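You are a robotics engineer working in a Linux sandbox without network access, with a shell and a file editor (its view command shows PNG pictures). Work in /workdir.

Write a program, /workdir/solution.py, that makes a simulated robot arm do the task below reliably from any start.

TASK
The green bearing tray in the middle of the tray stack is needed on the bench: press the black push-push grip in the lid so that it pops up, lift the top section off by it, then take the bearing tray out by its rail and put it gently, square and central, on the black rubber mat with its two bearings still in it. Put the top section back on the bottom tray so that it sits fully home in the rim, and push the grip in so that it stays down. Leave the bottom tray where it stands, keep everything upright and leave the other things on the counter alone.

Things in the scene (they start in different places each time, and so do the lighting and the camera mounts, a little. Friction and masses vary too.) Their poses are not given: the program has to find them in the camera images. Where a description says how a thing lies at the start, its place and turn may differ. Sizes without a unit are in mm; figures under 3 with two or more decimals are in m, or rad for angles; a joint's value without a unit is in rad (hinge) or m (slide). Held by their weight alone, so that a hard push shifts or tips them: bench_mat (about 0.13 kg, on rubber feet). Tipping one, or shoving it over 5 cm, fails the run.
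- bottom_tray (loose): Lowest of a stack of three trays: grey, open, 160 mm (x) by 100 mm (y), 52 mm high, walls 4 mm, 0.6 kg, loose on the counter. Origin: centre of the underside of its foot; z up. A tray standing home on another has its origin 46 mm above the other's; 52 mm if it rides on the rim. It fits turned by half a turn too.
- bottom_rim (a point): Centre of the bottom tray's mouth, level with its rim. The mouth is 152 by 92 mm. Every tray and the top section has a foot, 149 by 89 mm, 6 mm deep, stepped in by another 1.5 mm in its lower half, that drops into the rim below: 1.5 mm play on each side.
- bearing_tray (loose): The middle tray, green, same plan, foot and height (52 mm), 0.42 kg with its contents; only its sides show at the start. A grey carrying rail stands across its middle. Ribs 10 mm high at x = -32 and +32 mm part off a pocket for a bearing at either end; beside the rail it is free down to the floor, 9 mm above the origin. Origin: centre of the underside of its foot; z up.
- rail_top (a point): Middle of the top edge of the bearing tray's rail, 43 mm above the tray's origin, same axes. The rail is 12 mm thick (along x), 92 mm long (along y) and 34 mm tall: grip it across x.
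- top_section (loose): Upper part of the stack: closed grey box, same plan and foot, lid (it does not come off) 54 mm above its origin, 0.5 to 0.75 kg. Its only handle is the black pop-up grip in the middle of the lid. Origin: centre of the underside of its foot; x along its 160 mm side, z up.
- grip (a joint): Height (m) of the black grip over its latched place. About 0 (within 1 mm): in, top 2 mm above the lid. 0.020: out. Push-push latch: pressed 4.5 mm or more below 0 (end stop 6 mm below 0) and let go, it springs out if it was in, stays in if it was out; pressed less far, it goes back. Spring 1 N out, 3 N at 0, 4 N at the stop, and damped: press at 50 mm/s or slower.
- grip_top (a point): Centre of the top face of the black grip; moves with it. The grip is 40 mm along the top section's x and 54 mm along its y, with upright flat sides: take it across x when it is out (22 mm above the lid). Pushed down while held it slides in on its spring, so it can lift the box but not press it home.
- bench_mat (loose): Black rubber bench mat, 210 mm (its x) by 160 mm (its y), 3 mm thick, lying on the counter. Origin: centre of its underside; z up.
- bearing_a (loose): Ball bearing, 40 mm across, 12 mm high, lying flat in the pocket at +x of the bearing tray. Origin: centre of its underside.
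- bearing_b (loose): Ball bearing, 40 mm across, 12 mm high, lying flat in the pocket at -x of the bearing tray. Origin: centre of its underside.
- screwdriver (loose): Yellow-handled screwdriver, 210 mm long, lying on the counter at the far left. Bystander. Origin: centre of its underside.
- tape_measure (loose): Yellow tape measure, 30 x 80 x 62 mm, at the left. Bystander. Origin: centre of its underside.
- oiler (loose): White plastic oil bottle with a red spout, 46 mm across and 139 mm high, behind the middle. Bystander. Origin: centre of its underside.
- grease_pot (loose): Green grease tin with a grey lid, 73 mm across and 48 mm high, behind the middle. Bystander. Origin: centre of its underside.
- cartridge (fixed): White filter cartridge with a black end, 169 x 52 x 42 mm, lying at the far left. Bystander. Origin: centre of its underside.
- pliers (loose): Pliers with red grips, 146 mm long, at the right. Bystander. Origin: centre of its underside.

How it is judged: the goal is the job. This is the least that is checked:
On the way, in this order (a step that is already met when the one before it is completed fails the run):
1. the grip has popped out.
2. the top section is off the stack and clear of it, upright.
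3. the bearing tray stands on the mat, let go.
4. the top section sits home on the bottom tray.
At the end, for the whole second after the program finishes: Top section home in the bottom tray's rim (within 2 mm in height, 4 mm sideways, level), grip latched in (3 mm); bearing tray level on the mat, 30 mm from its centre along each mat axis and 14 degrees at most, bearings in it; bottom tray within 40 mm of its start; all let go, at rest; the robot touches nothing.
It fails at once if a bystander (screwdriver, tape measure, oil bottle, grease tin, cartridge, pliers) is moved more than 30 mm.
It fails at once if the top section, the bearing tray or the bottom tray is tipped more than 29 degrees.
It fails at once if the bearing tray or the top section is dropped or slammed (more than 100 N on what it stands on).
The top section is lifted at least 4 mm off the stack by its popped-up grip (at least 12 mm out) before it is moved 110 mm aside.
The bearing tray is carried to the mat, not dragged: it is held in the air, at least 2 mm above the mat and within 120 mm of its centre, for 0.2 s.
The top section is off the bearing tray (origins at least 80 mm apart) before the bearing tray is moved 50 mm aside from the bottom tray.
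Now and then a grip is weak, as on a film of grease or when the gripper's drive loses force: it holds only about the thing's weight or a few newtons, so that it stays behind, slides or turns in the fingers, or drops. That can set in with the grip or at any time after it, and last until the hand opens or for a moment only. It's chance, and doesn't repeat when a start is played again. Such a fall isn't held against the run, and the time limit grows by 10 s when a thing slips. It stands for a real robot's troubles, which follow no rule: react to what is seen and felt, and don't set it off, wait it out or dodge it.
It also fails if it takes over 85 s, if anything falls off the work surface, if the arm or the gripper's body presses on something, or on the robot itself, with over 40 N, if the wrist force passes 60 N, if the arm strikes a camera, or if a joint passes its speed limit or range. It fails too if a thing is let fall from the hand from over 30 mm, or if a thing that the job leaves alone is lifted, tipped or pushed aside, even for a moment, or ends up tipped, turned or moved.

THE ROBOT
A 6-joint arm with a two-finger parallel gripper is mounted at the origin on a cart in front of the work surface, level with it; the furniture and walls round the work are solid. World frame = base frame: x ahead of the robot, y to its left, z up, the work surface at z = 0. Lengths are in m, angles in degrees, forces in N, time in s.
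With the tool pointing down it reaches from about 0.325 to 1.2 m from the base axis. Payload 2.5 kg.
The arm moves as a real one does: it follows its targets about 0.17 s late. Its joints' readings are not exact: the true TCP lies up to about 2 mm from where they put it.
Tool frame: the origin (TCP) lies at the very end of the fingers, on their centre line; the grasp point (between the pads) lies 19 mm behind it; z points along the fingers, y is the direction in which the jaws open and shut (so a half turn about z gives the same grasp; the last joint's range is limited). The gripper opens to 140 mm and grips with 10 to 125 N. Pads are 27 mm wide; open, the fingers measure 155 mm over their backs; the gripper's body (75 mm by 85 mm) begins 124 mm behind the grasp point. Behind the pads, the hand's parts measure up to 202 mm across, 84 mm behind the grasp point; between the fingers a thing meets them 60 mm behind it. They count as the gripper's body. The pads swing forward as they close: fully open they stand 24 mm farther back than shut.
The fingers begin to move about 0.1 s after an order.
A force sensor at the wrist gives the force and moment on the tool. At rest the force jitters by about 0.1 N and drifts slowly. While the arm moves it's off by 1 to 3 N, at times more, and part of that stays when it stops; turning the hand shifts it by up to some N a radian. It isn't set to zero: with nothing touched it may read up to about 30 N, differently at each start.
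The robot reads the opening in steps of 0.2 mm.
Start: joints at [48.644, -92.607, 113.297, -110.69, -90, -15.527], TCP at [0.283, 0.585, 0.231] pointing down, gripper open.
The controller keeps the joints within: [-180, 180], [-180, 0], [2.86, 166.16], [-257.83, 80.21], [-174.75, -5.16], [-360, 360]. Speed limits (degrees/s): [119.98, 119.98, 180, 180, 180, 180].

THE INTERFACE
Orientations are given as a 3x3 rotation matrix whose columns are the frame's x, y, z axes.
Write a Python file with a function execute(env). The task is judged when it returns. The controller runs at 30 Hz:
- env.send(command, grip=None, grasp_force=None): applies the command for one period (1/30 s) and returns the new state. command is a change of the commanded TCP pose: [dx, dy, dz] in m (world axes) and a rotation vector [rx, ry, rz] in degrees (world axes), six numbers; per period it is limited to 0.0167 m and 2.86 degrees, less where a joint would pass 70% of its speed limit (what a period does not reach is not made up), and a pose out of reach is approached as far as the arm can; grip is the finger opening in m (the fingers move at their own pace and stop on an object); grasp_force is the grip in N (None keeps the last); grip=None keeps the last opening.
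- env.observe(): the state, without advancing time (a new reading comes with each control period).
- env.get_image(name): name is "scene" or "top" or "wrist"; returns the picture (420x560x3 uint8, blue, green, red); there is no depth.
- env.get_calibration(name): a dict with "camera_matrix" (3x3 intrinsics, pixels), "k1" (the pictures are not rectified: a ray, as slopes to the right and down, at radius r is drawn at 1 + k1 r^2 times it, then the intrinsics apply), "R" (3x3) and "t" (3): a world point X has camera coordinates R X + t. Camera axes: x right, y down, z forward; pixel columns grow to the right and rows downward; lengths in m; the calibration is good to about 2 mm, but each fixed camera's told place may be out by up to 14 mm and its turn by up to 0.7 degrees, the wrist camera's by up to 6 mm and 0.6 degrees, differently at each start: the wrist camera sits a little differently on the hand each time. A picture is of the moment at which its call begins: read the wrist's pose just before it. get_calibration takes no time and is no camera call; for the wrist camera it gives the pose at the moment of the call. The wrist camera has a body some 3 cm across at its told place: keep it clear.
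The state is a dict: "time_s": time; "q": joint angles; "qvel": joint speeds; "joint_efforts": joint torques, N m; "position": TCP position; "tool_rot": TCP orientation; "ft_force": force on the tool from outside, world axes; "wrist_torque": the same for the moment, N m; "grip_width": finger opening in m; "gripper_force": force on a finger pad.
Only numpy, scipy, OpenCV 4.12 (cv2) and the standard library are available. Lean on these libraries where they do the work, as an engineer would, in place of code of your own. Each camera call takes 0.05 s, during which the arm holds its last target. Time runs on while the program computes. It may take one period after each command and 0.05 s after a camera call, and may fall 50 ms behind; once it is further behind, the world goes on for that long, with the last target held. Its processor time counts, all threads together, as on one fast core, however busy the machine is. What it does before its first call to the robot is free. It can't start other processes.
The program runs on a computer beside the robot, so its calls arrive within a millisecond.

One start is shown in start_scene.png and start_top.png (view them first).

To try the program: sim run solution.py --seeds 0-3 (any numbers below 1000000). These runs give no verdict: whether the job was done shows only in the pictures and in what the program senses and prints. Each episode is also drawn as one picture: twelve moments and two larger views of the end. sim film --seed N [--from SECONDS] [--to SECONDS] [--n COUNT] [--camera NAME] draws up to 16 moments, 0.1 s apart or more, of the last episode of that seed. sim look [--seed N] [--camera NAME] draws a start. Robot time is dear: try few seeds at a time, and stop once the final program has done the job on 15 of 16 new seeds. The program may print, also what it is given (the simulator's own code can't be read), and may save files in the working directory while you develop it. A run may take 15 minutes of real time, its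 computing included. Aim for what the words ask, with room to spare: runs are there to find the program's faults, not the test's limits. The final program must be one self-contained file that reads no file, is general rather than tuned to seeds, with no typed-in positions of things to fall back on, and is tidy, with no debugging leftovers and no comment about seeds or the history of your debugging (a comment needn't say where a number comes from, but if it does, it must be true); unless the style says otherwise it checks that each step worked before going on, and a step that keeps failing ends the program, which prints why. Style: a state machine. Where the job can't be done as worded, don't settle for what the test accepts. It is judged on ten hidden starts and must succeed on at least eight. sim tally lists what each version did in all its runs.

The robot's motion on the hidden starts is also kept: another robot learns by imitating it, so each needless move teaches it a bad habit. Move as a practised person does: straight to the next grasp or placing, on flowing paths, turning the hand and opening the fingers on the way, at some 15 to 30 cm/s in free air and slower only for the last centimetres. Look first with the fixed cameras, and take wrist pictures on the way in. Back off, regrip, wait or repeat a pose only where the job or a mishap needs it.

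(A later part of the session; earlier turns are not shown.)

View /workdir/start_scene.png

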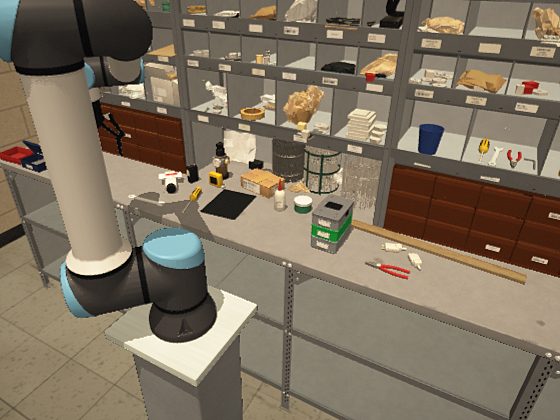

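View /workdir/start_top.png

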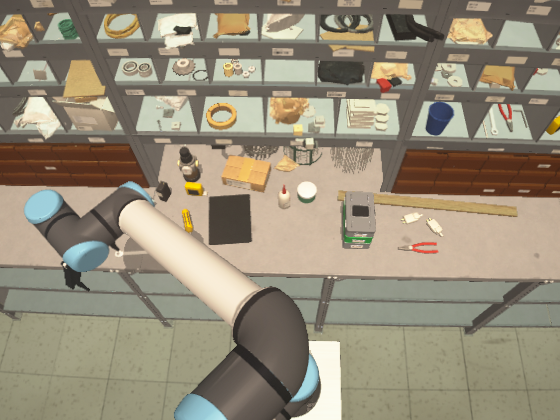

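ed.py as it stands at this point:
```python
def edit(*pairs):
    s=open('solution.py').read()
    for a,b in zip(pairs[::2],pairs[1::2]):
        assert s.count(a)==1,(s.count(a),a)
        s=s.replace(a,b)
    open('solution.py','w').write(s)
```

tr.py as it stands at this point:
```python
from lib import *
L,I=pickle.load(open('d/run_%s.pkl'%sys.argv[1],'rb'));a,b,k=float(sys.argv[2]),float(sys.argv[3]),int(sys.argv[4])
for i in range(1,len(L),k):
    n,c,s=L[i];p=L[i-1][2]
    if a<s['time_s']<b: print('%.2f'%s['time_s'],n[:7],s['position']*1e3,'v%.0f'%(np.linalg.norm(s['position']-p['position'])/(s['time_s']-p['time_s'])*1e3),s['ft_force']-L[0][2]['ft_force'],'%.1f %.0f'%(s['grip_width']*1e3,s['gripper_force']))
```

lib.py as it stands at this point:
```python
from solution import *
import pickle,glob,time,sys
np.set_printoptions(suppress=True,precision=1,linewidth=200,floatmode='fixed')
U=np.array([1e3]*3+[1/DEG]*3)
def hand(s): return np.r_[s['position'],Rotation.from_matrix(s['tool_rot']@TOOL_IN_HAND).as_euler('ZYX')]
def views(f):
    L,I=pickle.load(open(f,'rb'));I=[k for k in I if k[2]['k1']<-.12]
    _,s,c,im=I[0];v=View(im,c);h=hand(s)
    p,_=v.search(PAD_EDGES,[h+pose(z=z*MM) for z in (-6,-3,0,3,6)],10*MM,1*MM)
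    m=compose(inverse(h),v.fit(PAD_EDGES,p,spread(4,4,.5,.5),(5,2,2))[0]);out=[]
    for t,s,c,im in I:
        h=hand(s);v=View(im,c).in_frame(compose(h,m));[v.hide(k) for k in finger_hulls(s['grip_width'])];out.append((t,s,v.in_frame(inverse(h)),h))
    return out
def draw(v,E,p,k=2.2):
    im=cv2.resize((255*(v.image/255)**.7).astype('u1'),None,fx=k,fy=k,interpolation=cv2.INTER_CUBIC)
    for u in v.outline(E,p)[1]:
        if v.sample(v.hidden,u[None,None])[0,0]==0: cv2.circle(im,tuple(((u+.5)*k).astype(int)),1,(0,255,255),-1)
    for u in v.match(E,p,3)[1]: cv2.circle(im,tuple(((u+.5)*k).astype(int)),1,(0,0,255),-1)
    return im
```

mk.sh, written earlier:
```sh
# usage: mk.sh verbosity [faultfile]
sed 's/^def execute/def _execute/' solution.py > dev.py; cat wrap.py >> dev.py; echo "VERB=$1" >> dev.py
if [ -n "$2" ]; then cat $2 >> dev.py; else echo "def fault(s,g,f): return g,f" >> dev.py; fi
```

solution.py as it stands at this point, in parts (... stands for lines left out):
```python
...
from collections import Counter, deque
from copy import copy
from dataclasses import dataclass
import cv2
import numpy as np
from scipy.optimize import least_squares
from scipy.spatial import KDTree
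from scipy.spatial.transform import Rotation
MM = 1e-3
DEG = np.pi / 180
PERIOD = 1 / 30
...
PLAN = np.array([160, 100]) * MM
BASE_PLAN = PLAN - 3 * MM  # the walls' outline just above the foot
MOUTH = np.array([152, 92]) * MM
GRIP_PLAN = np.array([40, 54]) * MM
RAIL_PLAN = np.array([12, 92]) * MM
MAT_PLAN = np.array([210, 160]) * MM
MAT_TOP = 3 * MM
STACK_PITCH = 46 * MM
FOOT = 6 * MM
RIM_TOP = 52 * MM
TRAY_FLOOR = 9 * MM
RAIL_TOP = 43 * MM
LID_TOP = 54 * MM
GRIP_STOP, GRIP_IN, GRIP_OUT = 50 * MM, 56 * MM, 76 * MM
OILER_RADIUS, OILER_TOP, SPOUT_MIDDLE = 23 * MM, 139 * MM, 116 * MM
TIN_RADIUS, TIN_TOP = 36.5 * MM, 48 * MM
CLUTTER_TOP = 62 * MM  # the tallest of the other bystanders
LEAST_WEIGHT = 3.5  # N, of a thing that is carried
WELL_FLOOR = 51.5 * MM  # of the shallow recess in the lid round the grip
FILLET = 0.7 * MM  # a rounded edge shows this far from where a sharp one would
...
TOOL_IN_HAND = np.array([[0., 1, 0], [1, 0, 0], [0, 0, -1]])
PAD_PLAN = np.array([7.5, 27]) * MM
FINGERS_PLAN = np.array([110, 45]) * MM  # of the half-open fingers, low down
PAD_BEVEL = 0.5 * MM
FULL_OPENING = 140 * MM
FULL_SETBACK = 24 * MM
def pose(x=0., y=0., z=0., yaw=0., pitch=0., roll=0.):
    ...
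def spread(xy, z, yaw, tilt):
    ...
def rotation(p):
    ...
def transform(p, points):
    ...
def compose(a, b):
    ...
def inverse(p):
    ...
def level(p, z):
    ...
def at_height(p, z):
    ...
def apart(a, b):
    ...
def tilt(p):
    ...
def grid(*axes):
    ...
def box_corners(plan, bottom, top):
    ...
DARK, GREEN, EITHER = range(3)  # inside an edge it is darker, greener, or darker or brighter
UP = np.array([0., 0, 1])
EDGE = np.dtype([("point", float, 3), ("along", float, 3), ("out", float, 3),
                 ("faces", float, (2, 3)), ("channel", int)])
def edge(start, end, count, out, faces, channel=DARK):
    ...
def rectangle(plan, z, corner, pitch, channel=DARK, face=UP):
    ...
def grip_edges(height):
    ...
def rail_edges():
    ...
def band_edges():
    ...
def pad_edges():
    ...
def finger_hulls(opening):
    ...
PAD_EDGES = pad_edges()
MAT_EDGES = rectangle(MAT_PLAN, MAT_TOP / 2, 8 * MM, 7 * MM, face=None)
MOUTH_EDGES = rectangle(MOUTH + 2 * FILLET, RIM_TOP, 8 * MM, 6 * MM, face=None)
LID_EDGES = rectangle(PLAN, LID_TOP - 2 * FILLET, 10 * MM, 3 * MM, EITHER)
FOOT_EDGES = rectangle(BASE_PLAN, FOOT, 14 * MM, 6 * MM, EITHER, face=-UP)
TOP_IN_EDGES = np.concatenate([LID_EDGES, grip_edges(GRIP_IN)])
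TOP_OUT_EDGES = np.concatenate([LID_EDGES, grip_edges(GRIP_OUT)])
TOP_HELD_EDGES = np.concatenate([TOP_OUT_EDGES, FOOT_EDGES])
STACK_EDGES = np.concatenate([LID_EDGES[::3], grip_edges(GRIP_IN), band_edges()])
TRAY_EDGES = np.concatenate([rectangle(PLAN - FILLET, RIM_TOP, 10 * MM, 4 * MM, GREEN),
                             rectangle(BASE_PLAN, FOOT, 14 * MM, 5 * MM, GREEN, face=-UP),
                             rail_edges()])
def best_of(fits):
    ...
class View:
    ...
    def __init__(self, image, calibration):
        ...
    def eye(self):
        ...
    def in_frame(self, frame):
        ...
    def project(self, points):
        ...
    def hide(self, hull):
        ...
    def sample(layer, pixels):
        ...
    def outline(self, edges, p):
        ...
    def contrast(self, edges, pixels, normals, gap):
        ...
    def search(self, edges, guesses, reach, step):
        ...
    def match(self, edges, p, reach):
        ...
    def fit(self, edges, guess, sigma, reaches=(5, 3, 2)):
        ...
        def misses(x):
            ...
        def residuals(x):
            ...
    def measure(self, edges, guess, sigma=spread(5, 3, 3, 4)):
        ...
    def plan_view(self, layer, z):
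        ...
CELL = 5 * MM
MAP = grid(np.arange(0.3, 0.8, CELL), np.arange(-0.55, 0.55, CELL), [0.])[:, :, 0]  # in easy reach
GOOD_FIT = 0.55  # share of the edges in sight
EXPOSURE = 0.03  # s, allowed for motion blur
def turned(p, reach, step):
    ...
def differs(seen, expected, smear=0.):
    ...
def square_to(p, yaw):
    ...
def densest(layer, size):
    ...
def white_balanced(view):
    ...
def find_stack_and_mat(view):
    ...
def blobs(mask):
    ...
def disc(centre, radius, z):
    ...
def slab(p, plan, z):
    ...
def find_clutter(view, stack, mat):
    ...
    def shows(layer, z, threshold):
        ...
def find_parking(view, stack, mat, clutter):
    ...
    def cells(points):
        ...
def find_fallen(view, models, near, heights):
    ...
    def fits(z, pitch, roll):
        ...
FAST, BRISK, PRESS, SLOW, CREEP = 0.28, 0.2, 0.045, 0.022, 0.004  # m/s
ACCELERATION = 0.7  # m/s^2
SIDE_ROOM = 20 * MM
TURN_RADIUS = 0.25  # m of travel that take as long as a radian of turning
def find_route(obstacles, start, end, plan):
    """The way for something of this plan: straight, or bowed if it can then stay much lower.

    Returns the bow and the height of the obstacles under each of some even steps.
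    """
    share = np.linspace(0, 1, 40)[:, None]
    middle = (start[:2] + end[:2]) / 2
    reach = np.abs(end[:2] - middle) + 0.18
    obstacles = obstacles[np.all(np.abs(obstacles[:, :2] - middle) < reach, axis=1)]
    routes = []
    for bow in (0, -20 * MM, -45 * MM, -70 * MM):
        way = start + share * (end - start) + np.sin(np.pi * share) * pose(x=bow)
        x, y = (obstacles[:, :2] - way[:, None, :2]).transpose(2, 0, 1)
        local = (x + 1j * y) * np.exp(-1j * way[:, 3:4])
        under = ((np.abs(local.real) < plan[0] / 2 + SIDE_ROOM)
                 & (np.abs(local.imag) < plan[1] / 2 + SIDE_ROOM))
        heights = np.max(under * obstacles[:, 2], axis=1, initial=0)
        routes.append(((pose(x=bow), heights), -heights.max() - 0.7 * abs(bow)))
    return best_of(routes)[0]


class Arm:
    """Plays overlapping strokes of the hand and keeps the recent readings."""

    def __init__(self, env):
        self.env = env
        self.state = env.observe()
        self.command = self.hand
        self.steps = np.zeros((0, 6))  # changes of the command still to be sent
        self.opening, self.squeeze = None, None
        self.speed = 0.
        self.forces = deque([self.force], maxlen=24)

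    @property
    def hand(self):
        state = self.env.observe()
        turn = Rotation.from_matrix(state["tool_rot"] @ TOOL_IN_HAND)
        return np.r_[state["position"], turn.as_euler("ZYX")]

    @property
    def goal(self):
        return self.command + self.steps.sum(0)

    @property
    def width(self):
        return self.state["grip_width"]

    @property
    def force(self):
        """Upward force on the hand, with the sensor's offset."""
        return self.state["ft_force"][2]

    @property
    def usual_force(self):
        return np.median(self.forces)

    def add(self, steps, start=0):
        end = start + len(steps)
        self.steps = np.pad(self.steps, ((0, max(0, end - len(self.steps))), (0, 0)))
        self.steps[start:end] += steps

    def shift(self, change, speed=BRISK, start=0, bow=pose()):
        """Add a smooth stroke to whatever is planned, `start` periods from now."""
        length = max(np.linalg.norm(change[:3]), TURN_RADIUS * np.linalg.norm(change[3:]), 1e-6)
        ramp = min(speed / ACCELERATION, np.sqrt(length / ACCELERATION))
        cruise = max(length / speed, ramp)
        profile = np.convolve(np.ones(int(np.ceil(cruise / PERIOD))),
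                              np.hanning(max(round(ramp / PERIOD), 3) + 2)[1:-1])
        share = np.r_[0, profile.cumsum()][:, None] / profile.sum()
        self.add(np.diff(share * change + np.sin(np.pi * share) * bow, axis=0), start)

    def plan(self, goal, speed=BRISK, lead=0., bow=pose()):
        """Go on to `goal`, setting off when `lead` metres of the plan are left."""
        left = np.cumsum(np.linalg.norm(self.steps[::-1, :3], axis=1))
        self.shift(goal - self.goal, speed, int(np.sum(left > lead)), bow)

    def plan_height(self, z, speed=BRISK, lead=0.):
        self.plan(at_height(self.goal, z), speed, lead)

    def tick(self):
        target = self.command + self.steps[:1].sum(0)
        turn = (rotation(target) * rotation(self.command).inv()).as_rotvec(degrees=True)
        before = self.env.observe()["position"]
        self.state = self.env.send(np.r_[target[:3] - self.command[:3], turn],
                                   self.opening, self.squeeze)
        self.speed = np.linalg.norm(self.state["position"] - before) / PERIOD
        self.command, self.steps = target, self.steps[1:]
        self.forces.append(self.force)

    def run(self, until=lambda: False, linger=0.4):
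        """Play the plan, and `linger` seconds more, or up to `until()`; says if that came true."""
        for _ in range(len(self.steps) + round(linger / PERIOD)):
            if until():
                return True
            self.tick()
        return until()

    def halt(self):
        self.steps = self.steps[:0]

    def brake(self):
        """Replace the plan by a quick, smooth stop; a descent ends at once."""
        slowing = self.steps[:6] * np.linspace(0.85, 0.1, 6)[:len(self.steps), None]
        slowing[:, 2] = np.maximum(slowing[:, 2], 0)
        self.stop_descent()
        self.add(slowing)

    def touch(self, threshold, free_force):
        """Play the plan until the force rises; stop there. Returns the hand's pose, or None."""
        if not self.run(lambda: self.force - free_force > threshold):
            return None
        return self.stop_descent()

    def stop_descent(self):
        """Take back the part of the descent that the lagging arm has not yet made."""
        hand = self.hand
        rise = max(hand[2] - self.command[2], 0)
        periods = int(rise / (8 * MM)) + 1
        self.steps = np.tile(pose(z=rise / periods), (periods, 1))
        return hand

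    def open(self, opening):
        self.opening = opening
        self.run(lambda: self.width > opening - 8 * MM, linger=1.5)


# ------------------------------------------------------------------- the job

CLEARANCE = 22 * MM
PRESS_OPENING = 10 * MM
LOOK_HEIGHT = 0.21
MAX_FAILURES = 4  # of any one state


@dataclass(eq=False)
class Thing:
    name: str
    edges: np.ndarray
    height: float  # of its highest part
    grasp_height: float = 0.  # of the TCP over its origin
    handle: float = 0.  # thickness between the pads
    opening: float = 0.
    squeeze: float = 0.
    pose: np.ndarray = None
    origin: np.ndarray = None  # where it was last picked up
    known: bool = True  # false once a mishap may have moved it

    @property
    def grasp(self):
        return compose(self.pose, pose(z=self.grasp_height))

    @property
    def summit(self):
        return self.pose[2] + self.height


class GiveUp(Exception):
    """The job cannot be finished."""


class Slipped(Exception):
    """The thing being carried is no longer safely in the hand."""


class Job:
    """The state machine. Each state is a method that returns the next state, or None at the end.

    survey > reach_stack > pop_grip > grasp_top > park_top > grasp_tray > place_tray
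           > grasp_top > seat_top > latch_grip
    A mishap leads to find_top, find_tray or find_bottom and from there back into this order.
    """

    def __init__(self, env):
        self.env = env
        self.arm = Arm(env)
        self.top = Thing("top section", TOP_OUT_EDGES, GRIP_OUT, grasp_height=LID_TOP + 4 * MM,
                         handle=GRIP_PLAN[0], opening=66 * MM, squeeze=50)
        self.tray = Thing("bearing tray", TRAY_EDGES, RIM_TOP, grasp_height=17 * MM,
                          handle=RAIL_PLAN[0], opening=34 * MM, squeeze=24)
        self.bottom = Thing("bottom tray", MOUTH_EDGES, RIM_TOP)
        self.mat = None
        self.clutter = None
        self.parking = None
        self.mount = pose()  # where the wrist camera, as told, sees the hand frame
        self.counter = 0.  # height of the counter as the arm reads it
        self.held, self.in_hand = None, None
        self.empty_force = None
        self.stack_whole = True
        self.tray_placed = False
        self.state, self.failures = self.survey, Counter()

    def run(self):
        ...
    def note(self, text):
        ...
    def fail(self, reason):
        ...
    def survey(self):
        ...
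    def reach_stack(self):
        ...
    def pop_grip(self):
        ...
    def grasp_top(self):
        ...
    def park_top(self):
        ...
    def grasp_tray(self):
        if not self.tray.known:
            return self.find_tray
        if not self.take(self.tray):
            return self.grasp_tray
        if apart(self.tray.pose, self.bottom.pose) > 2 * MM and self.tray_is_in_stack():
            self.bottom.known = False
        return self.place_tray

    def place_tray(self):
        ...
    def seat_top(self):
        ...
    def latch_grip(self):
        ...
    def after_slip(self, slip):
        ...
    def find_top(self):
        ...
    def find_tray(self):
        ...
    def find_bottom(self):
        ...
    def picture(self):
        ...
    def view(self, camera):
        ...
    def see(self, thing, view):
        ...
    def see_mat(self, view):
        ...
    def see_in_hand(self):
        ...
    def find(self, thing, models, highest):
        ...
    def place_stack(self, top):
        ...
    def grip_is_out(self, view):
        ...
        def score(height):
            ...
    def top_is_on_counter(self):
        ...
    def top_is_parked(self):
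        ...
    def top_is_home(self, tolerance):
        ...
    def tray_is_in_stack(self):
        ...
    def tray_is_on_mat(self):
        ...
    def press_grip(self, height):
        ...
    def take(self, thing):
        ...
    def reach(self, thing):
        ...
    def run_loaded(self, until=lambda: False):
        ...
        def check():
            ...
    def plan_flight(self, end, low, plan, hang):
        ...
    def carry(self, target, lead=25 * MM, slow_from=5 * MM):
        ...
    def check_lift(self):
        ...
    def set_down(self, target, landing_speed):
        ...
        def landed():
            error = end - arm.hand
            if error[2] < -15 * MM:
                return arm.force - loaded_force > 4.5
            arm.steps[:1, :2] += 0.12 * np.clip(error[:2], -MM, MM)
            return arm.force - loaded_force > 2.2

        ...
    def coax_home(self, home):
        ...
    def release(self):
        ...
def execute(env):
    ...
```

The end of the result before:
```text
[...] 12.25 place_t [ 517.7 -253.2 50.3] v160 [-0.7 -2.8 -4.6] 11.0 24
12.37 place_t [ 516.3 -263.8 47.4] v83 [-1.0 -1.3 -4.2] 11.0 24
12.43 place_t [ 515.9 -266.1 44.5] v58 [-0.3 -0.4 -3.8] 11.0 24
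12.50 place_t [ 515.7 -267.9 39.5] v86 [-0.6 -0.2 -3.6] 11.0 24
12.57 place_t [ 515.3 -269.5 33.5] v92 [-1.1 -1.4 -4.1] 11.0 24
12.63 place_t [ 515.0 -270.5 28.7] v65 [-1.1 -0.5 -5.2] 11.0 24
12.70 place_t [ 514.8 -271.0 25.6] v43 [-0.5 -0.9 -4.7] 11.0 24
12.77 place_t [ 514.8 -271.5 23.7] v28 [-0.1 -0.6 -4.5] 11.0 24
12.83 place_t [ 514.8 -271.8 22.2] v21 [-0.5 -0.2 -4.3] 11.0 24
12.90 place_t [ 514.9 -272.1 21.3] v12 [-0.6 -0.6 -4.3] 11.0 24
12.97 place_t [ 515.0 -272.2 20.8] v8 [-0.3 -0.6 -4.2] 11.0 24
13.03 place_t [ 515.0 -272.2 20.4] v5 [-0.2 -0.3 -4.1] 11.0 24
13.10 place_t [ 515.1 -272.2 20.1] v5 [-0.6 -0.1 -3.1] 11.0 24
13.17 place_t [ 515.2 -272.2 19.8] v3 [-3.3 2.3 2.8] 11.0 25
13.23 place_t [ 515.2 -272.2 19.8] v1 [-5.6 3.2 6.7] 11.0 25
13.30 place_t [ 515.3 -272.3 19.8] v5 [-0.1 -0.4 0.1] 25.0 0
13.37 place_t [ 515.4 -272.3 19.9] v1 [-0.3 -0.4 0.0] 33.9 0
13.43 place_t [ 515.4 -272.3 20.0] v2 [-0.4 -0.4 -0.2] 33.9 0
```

```bash
cd /workdir; python3 - <<'E'
from ed import edit
edit("""            if error[2] < -15 * MM:
""","""            if error[2] > -25 * MM and self.held is self.tray:
                arm.squeeze = LANDING_SQUEEZE
            if error[2] < -15 * MM:
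""","LOOK_HEIGHT = 0.21","LANDING_SQUEEZE = 12  # N: the rail gives way in the pads if the tray lands early\nLOOK_HEIGHT = 0.21")
E
cat > f2.py <<'E'
_pt=Job.place_tray
def place_tray(self):
    d=(6 if self.mat[1]<-.25 else 12)*MM; self.counter-=d; r=self.release
    def rel(): self.counter+=d; del self.release; r()
    self.release=rel
    return _pt(self)
Job.place_tray=place_tray
def fault(s,g,f): return g,f
E
sh mk.sh 1 f2.py; sim run dev.py --seeds 311-312 | tr -s ' '| grep -e ' s: ' -e seed -e peaks -e 'place_tray'; python3 tr.py 20886 12.4 13.0 1 | tr -s ' '
```

```text
seed 311: stopped at 16.23 s: the force at the wrist passed 60 N (16.23 s, 0.77 s of it while the program computed)
 peaks (forces smoothed over 0.04 s; joint_speed as a share of its limit): {'wrist_N': 60.32, 'joint_speed': 0.28}
 12.1 place_tray F56 [ 529.1 -195.0 1.7 -7.0 0.1 0.0] [ 529.2 -195.3 -7.0]
 12.3 s: place_tray: the bearing tray has come down before the hand
seed 312: stopped at 12.79 s: the force at the wrist passed 60 N (12.79 s, 0.42 s of it while the program computed)
 peaks (forces smoothed over 0.04 s; joint_speed as a share of its limit): {'wrist_N': 60.48, 'joint_speed': 0.25}
seed 311 drawn, picture: /workdir/pics/film_75_311.png
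seed 312 drawn, picture: /workdir/pics/film_75_312.png
12.42 place_t [ 516.0 -265.1 40.2] v57 [-0.4 -0.6 -4.2] 11.0 24
12.45 place_t [ 515.8 -266.2 38.5] v59 [-0.1 -0.2 -3.6] 11.0 24
12.48 place_t [ 515.6 -267.2 36.3] v73 [ 0.1 -0.4 -3.6] 11.0 24
12.52 place_t [ 515.1 -268.1 33.5] v89 [-0.6 -0.3 -3.3] 11.0 24
12.55 place_t [ 514.6 -269.1 30.5] v97 [-0.8 -1.2 -3.5] 11.0 24
12.58 place_t [ 513.9 -269.9 27.5] v95 [-0.8 -1.2 -4.4] 11.0 24
12.62 place_t [ 513.4 -270.5 24.9] v81 [-1.2 -0.7 -5.1] 11.0 24
12.65 place_t [ 512.9 -270.9 22.7] v69 [-0.6 -0.4 -5.2] 11.0 24
12.68 place_t [ 512.6 -271.3 21.0] v52 [-0.8 -0.5 -4.7] 11.0 24
12.72 place_t [ 512.4 -271.6 19.6] v44 [-5.3 9.9 31.2] 11.0 28
12.75 place_t [ 512.6 -272.0 19.2] v20 [-21.3 23.5 56.8] 11.0 30
12.78 place_t [ 512.6 -272.3 18.9] v12 [-21.7 24.1 60.4] 11.0 31
```

```bash
cd /workdir; cp sol_v2.txt solution.py; python3 - <<'E'
from ed import edit
edit("squeeze=24)","squeeze=14)",
"""        self.tray = Thing(""","""        # Held lightly, the rail gives way in the pads if the tray lands sooner than expected.
        self.tray = Thing(""")
E
sed -i 's/^    d=(6/    Job.place_tray=_pt\n&/' f2.py; sh mk.sh 1 f2.py; sim run dev.py --seeds 311-312 | tr -s ' '| grep -e ' s: ' -e seed -e peaks -e 'place_tray'
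```

```text
seed 311: ran (22.92 s, 0.88 s of it while the program computed)
 peaks (forces smoothed over 0.04 s; joint_speed as a share of its limit): {'wrist_N': 36.12, 'joint_speed': 0.28}
 11.7 s: the bearing tray sits 6 mm and 0 degrees off in the fingers
 12.2 place_tray F10 [ 529.4 -194.8 3.6 -7.0 0.1 0.0] [ 529.2 -195.3 -7.0]
 12.3 s: place_tray: the bearing tray has come down before the hand
 21.6 s: done: bearing tray on the mat, top section home, grip latched
seed 312: ran (22.18 s, 0.4 s of it while the program computed)
 peaks (forces smoothed over 0.04 s; joint_speed as a share of its limit): {'wrist_N': 38.46, 'joint_speed': 0.25}
 13.3 place_tray F42 [ 512.4 -271.6 2.7 2.0 0.0 0.1] [ 512.5 -272.5 2.0]
 20.8 s: done: bearing tray on the mat, top section home, grip latched
seed 311 drawn, picture: /workdir/pics/film_77_311.png
seed 312 drawn, picture: /workdir/pics/film_77_312.png
```

```bash
cd /workdir; python3 tr.py 179 9.6 11.8 3 | tr -s ' '; python3 - <<'E'
from lib import *
FR=pose(0.3 * MM, 4 * MM, 5 * MM, 0.2 * DEG, 0, 4 * DEG)
for f in('179','20886'):
    for t,s,v,h in views('d/run_%s.pkl'%f):
        if t=='place_tray' and s['grip_width']<.02: b,q=best_of(v.in_frame(h).fit(TRAY_EDGES,pose(z=z),FR) for z in(-.017,-.023));print(f,b*U,q)
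E
```

```text
9.68 place_t [495.6 184.4 62.3] v1 [-0.6 0.0 1.7] 11.4 16
9.78 place_t [495.0 184.4 63.5] v27 [-0.2 0.4 -5.5] 11.4 15
9.88 place_t [494.7 184.4 70.7] v97 [-0.2 0.1 -5.8] 11.4 15
10.03 place_t [495.4 184.4 90.3] v121 [-1.3 -0.6 -2.5] 11.4 15
10.13 place_t [495.3 183.9 101.2] v107 [ 0.0 -0.2 -3.8] 11.4 15
10.23 place_t [496.0 180.0 109.3] v91 [0.4 1.8 0.6] 11.2 14
10.33 place_t [497.0 168.0 112.5] v155 [-0.0 2.4 -2.7] 11.2 17
10.43 place_t [499.1 147.4 113.5] v230 [-1.1 1.5 -4.5] 11.2 17
10.53 place_t [501.7 122.1 113.8] v263 [ 0.6 0.8 -4.3] 11.2 17
10.63 place_t [504.4 95.1 113.9] v274 [-0.6 2.2 -4.4] 11.2 17
10.73 place_t [507.2 67.6 114.0] v278 [ 0.1 0.4 -5.1] 11.2 17
10.83 place_t [509.8 40.0 113.9] v278 [-0.2 -0.4 -3.3] 11.2 17
10.93 place_t [512.6 12.3 113.9] v280 [-0.7 0.8 -4.0] 11.2 17
11.03 place_t [515.3 -15.5 114.0] v279 [ 0.6 0.6 -3.9] 11.2 17
11.13 place_t [518.0 -43.2 113.9] v279 [ 0.0 0.1 -5.2] 11.2 17
11.23 place_t [520.7 -70.9 114.0] v279 [-0.1 -1.0 -3.0] 11.2 17
11.33 place_t [523.5 -98.7 113.1] v280 [ 1.3 1.5 -2.5] 11.2 17
11.43 place_t [ 526.5 -126.6 107.5] v290 [ 0.2 -1.7 -1.7] 11.2 17
11.53 place_t [ 529.0 -153.3 97.0] v284 [ 0.5 -1.1 -3.8] 11.2 17
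11.63 place_t [ 530.8 -175.0 84.6] v230 [-0.0 -0.7 -5.2] 11.2 17
179 [ -0.2   0.1 -17.0   0.0   0.0   0.1] 1.0
179 [ -0.2   1.5 -23.5   0.1   0.0   1.2] 1.0
20886 [ -0.1   0.4 -17.1  -0.0   0.0   0.5] 0.984375
20886 [ -0.2   0.5 -17.0  -0.0   0.0   0.3] 0.9846153846153847
```

```bash
cd /workdir; for r in 400-407 408-415; do sim run solution.py --seeds $r | grep -v -e printed -e drawn | sed 's/peaks (.*): //'; done; python3 - <<'E'
import cv2,numpy as np,glob
R=[]
for s in range(400,416):
    im=cv2.imread(glob.glob('pics/film_*_%d.png'%s)[0])
    R.append(cv2.putText(np.hstack([im[780:1050,160:460],cv2.resize(im[820:970,720:1100],(684,270),interpolation=cv2.INTER_CUBIC)]),str(s),(5,22),0,.7,(0,255,255),2))
cv2.imwrite('E0.png',cv2.resize(np.vstack([np.hstack(R[i:i+2]) for i in range(0,16,2)]),None,fx=.8,fy=.8,interpolation=cv2.INTER_AREA))
E
```

View /workdir/E0.png

```text
seed 400: ran (24.16 s, 0.41 s of it while the program computed)
  {'wrist_N': 12.02, 'joint_speed': 0.3}
    7.1 s: the top section sits 4 mm and 0 degrees off in the fingers
    8.1 s: the top section sits 3 mm and 0 degrees off in the fingers
    22.8 s: done: bearing tray on the mat, top section home, grip latched
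seed 401: ran (22.63 s, 0.42 s of it while the program computed)
  {'wrist_N': 13.29, 'joint_speed': 0.31}
    21.3 s: done: bearing tray on the mat, top section home, grip latched
seed 402: ran (23.98 s, 0.5 s of it while the program computed)
  {'wrist_N': 13.34, 'joint_speed': 0.31}
    6.8 s: the top section sits 3 mm and 0 degrees off in the fingers
    7.8 s: the top section sits 3 mm and 0 degrees off in the fingers
    22.6 s: done: bearing tray on the mat, top section home, grip latched
seed 403: ran (23.99 s, 0.34 s of it while the program computed)
  {'wrist_N': 12.22, 'joint_speed': 0.31}
    22.6 s: done: bearing tray on the mat, top section home, grip latched
seed 404: ran (21.74 s, 0.33 s of it while the program computed)
  {'wrist_N': 13.76, 'joint_speed': 0.31}
    20.4 s: done: bearing tray on the mat, top section home, grip latched
seed 405: ran (24.55 s, 0.5 s of it while the program computed)
  {'wrist_N': 14.0, 'joint_speed': 0.32}
    18.2 s: the top section sits 11 mm and 10 degrees off in the fingers
    23.2 s: done: bearing tray on the mat, top section home, grip latched
seed 406: ran (22.36 s, 0.38 s of it while the program computed)
  {'wrist_N': 14.93, 'joint_speed': 0.27}
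    21.0 s: done: bearing tray on the mat, top section home, grip latched
seed 407: ran (22.45 s, 0.3 s of it while the program computed)
  {'wrist_N': 12.88, 'joint_speed': 0.29}
    21.1 s: done: bearing tray on the mat, top section home, grip latched
8 run
seed 408: ran (22.51 s, 0.39 s of it while the program computed)
  {'wrist_N': 13.34, 'joint_speed': 0.27}
    21.2 s: done: bearing tray on the mat, top section home, grip latched
seed 409: ran (25.62 s, 0.65 s of it while the program computed)
  {'wrist_N': 14.33, 'joint_speed': 0.34}
    5.4 s: the top section sits 3 mm and 3 degrees off in the fingers
    5.7 s: the top section sits 3 mm and 3 degrees off in the fingers
    7.5 s: park_top: the top section slides in the fingers
    8.2 s: the top section sits 3 mm and 3 degrees off in the fingers
    9.2 s: the top section sits 2 mm and 3 degrees off in the fingers
    24.3 s: done: bearing tray on the mat, top section home, grip latched
seed 410: ran (21.88 s, 0.3 s of it while the program computed)
  {'wrist_N': 14.55, 'joint_speed': 0.24}
    20.5 s: done: bearing tray on the mat, top section home, grip latched
seed 411: ran (24.23 s, 0.35 s of it while the program computed)
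  {'wrist_N': 11.83, 'joint_speed': 0.33}
    22.9 s: done: bearing tray on the mat, top section home, grip latched
seed 412: ran (21.82 s, 0.27 s of it while the program computed)
  {'wrist_N': 14.03, 'joint_speed': 0.25}
    20.5 s: done: bearing tray on the mat, top section home, grip latched
seed 413: ran (21.99 s, 0.31 s of it while the program computed)
  {'wrist_N': 14.85, 'joint_speed': 0.26}
    20.6 s: done: bearing tray on the mat, top section home, grip latched
seed 414: ran (22.43 s, 0.38 s of it while the program computed)
  {'wrist_N': 14.23, 'joint_speed': 0.27}
    21.1 s: done: bearing tray on the mat, top section home, grip latched
seed 415: ran (22.37 s, 0.38 s of it while the program computed)
  {'wrist_N': 13.97, 'joint_speed': 0.29}
    21.0 s: done: bearing tray on the mat, top section home, grip latched
8 run
```

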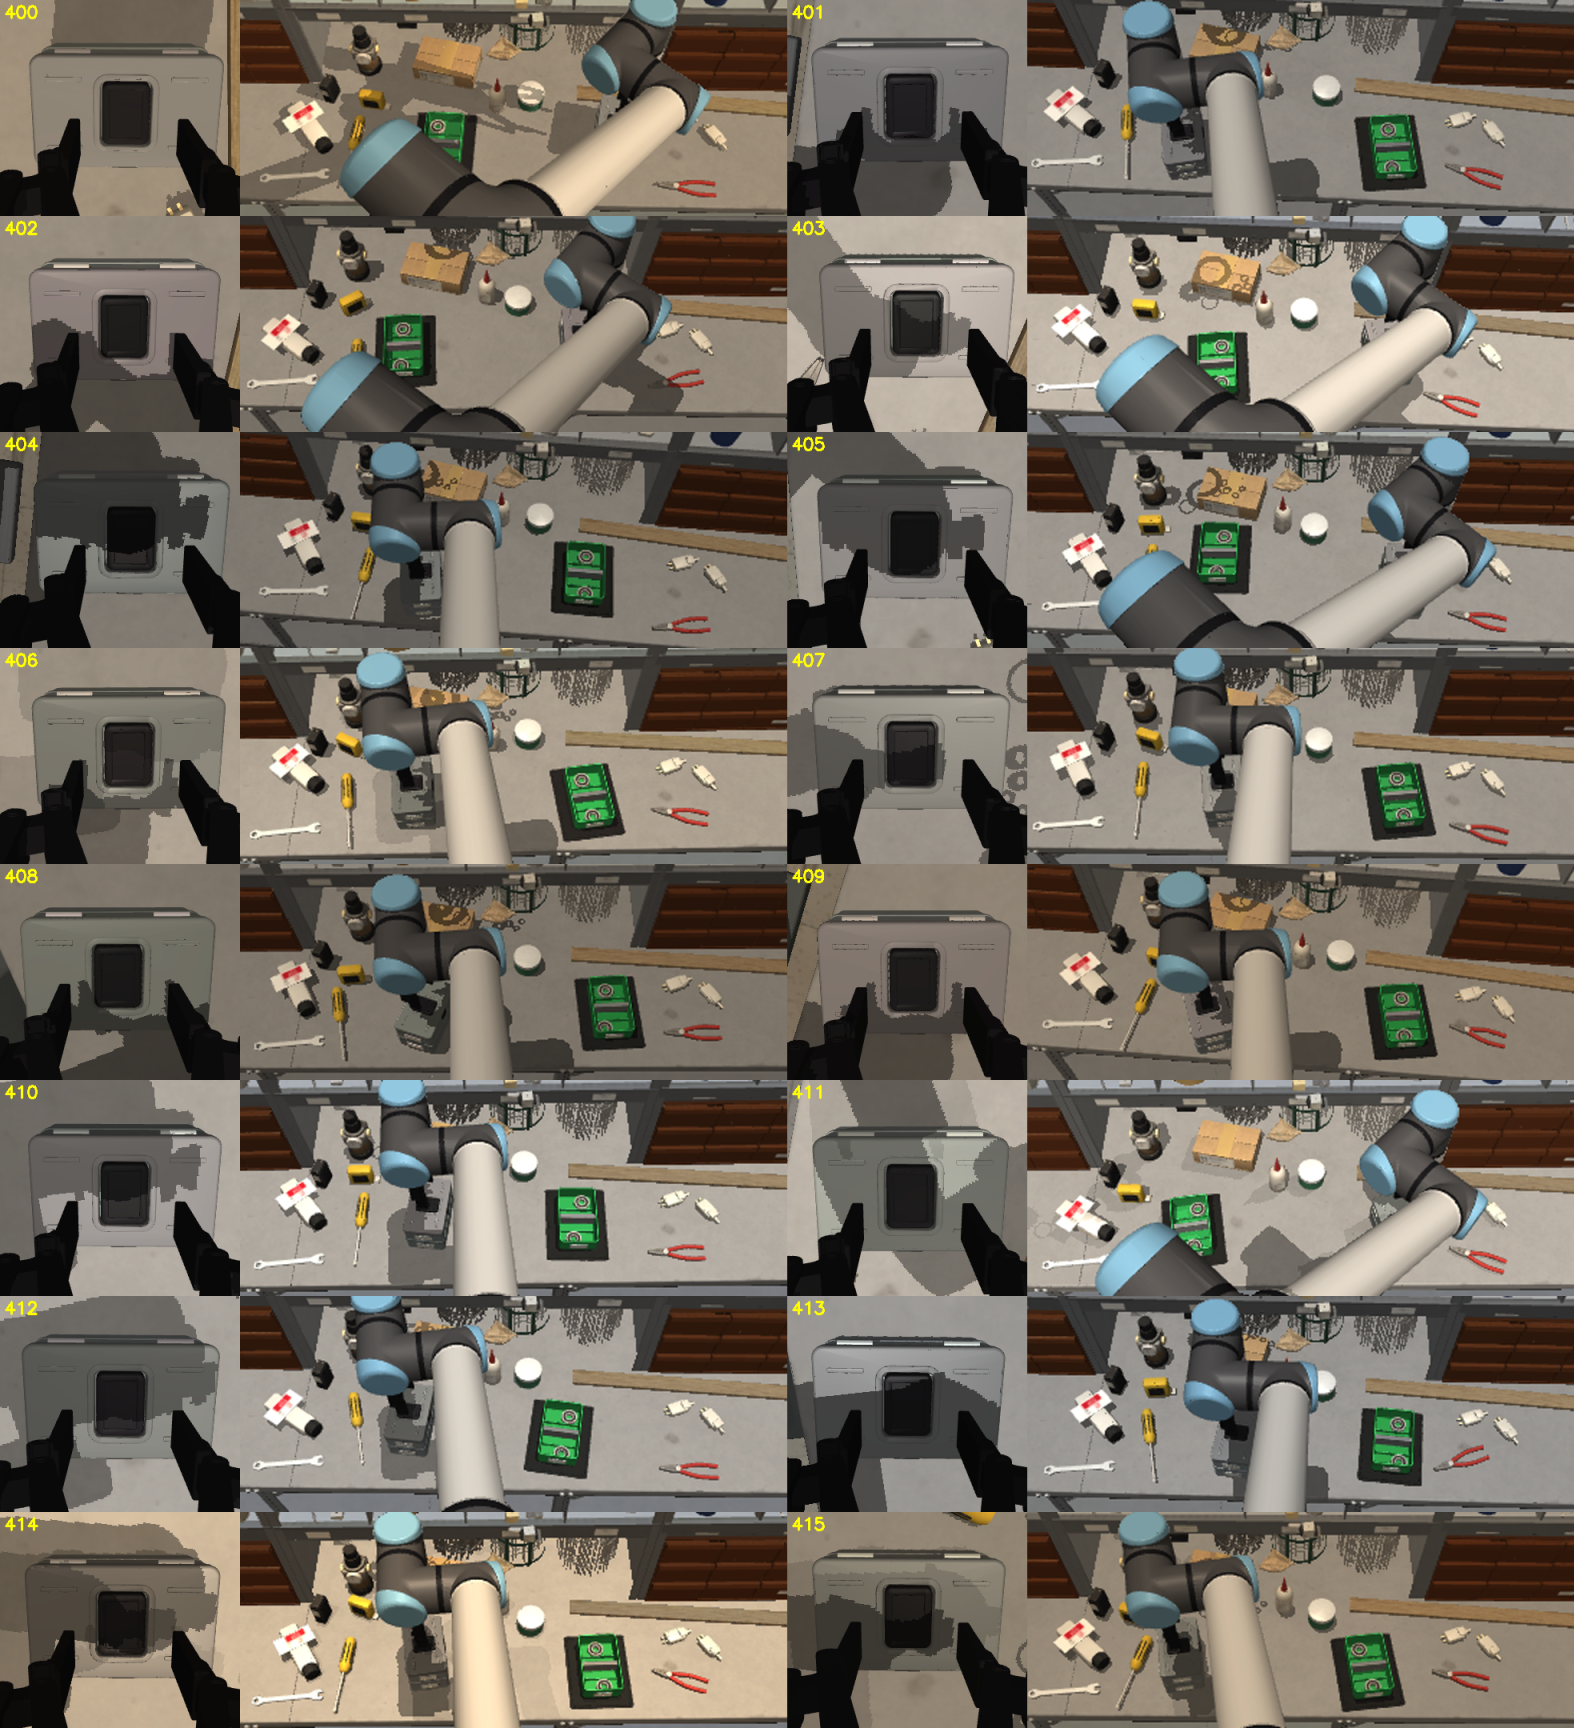

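```bash
cd /workdir && sim tally | tail -60; python -m py_compile solution.py && echo ok; grep -nE "open\(|imwrite|imread|np\.save|np\.load|seed|debug|TODO" solution.py; grep -nE "^(import|from) " solution.py; wc -l solution.py; sha256sum solution.py
```

```text
versions 1-5: 27 runs
version 6, dev.py: 6 runs, on seeds 0-5; peak wrist force 14 N, highest fall 80 mm, largest shift of a thing to be left alone 6 mm
version 7, dev.py: 5 runs, on seeds 0-2,4-5; peak wrist force 27 N, highest fall 39 mm, largest shift of a thing to be left alone 6 mm
version 8, dev.py: 1 runs, on seeds 3; peak wrist force 12 N, highest fall 1 mm, largest shift of a thing to be left alone 6 mm
version 9, solution.py: 8 runs, on seeds 100-107; peak wrist force 15 N, highest fall 2 mm, largest shift of a thing to be left alone 7 mm
version 10, dev.py: 1 runs, on seeds 100; peak wrist force 12 N, highest fall 1 mm, largest shift of a thing to be left alone 6 mm
version 11, dev.py: 4 runs, on seeds 100,107,221,240; peak wrist force 14 N, highest fall 2 mm, largest shift of a thing to be left alone 6 mm
version 12, dev.py: 3 runs, on seeds 0-2; peak wrist force 14 N, highest fall 42 mm, largest shift of a thing to be left alone 6 mm
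version 13, solution.py: 16 runs, on seeds 300-315; peak wrist force 52 N, highest fall 2 mm, largest shift of a thing to be left alone 6 mm
version 14, dev.py: 2 runs, on seeds 311-312; peak wrist force 14 N, highest fall 1 mm, largest shift of a thing to be left alone 6 mm
version 15, dev.py: 2 runs, on seeds 311-312; peak wrist force 60 N, highest fall 2 mm, largest shift of a thing to be left alone 6 mm
version 16, dev.py: 2 runs, on seeds 311-312; peak wrist force 38 N, highest fall 1 mm, largest shift of a thing to be left alone 6 mm
version 17, solution.py as it stands: 16 runs, on seeds 400-415; peak wrist force 15 N, highest fall 1 mm, largest shift of a thing to be left alone 6 mm
ok
650:    def open(self, opening):
800:        arm.open(top.opening)
1076:            arm.open(thing.opening)
1217:        self.arm.open(self.held.opening)
12:from collections import Counter, deque
13:from copy import copy
14:from dataclasses import dataclass
16:import cv2
17:import numpy as np
18:from scipy.optimize import least_squares
19:from scipy.spatial import KDTree
20:from scipy.spatial.transform import Rotation
1227 solution.py
a6ede2ac7d12f958f2dbeca38cd454fd2421522e126e248f25d1c238dbd713ba  solution.py
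```

```bash
cd /workdir && cat > idle.py <<'E'
import cv2
def execute(env):
    for c in ("top","scene"): cv2.imwrite(f"idle_{c}_0.png", env.get_image(c))
    for _ in range(660): env.send([0]*6)
    for c in ("top","scene"): cv2.imwrite(f"idle_{c}_1.png", env.get_image(c))
E
sim run idle.py --seeds 3; sim tally | tail -2
```

```text
seed 3: ran (23.5 s)
  peaks (forces smoothed over 0.04 s; joint_speed as a share of its limit): {'wrist_N': 0.03, 'joint_speed': 0.0}
seed 3 drawn, picture: /workdir/pics/film_94_3.png
1 run
version 17, solution.py as it stands: 16 runs, on seeds 400-415; peak wrist force 15 N, highest fall 1 mm, largest shift of a thing to be left alone 6 mm
version 18, idle.py: 1 runs, on seeds 3; peak wrist force 0 N, highest fall 0 mm, largest shift of a thing to be left alone 6 mm
```

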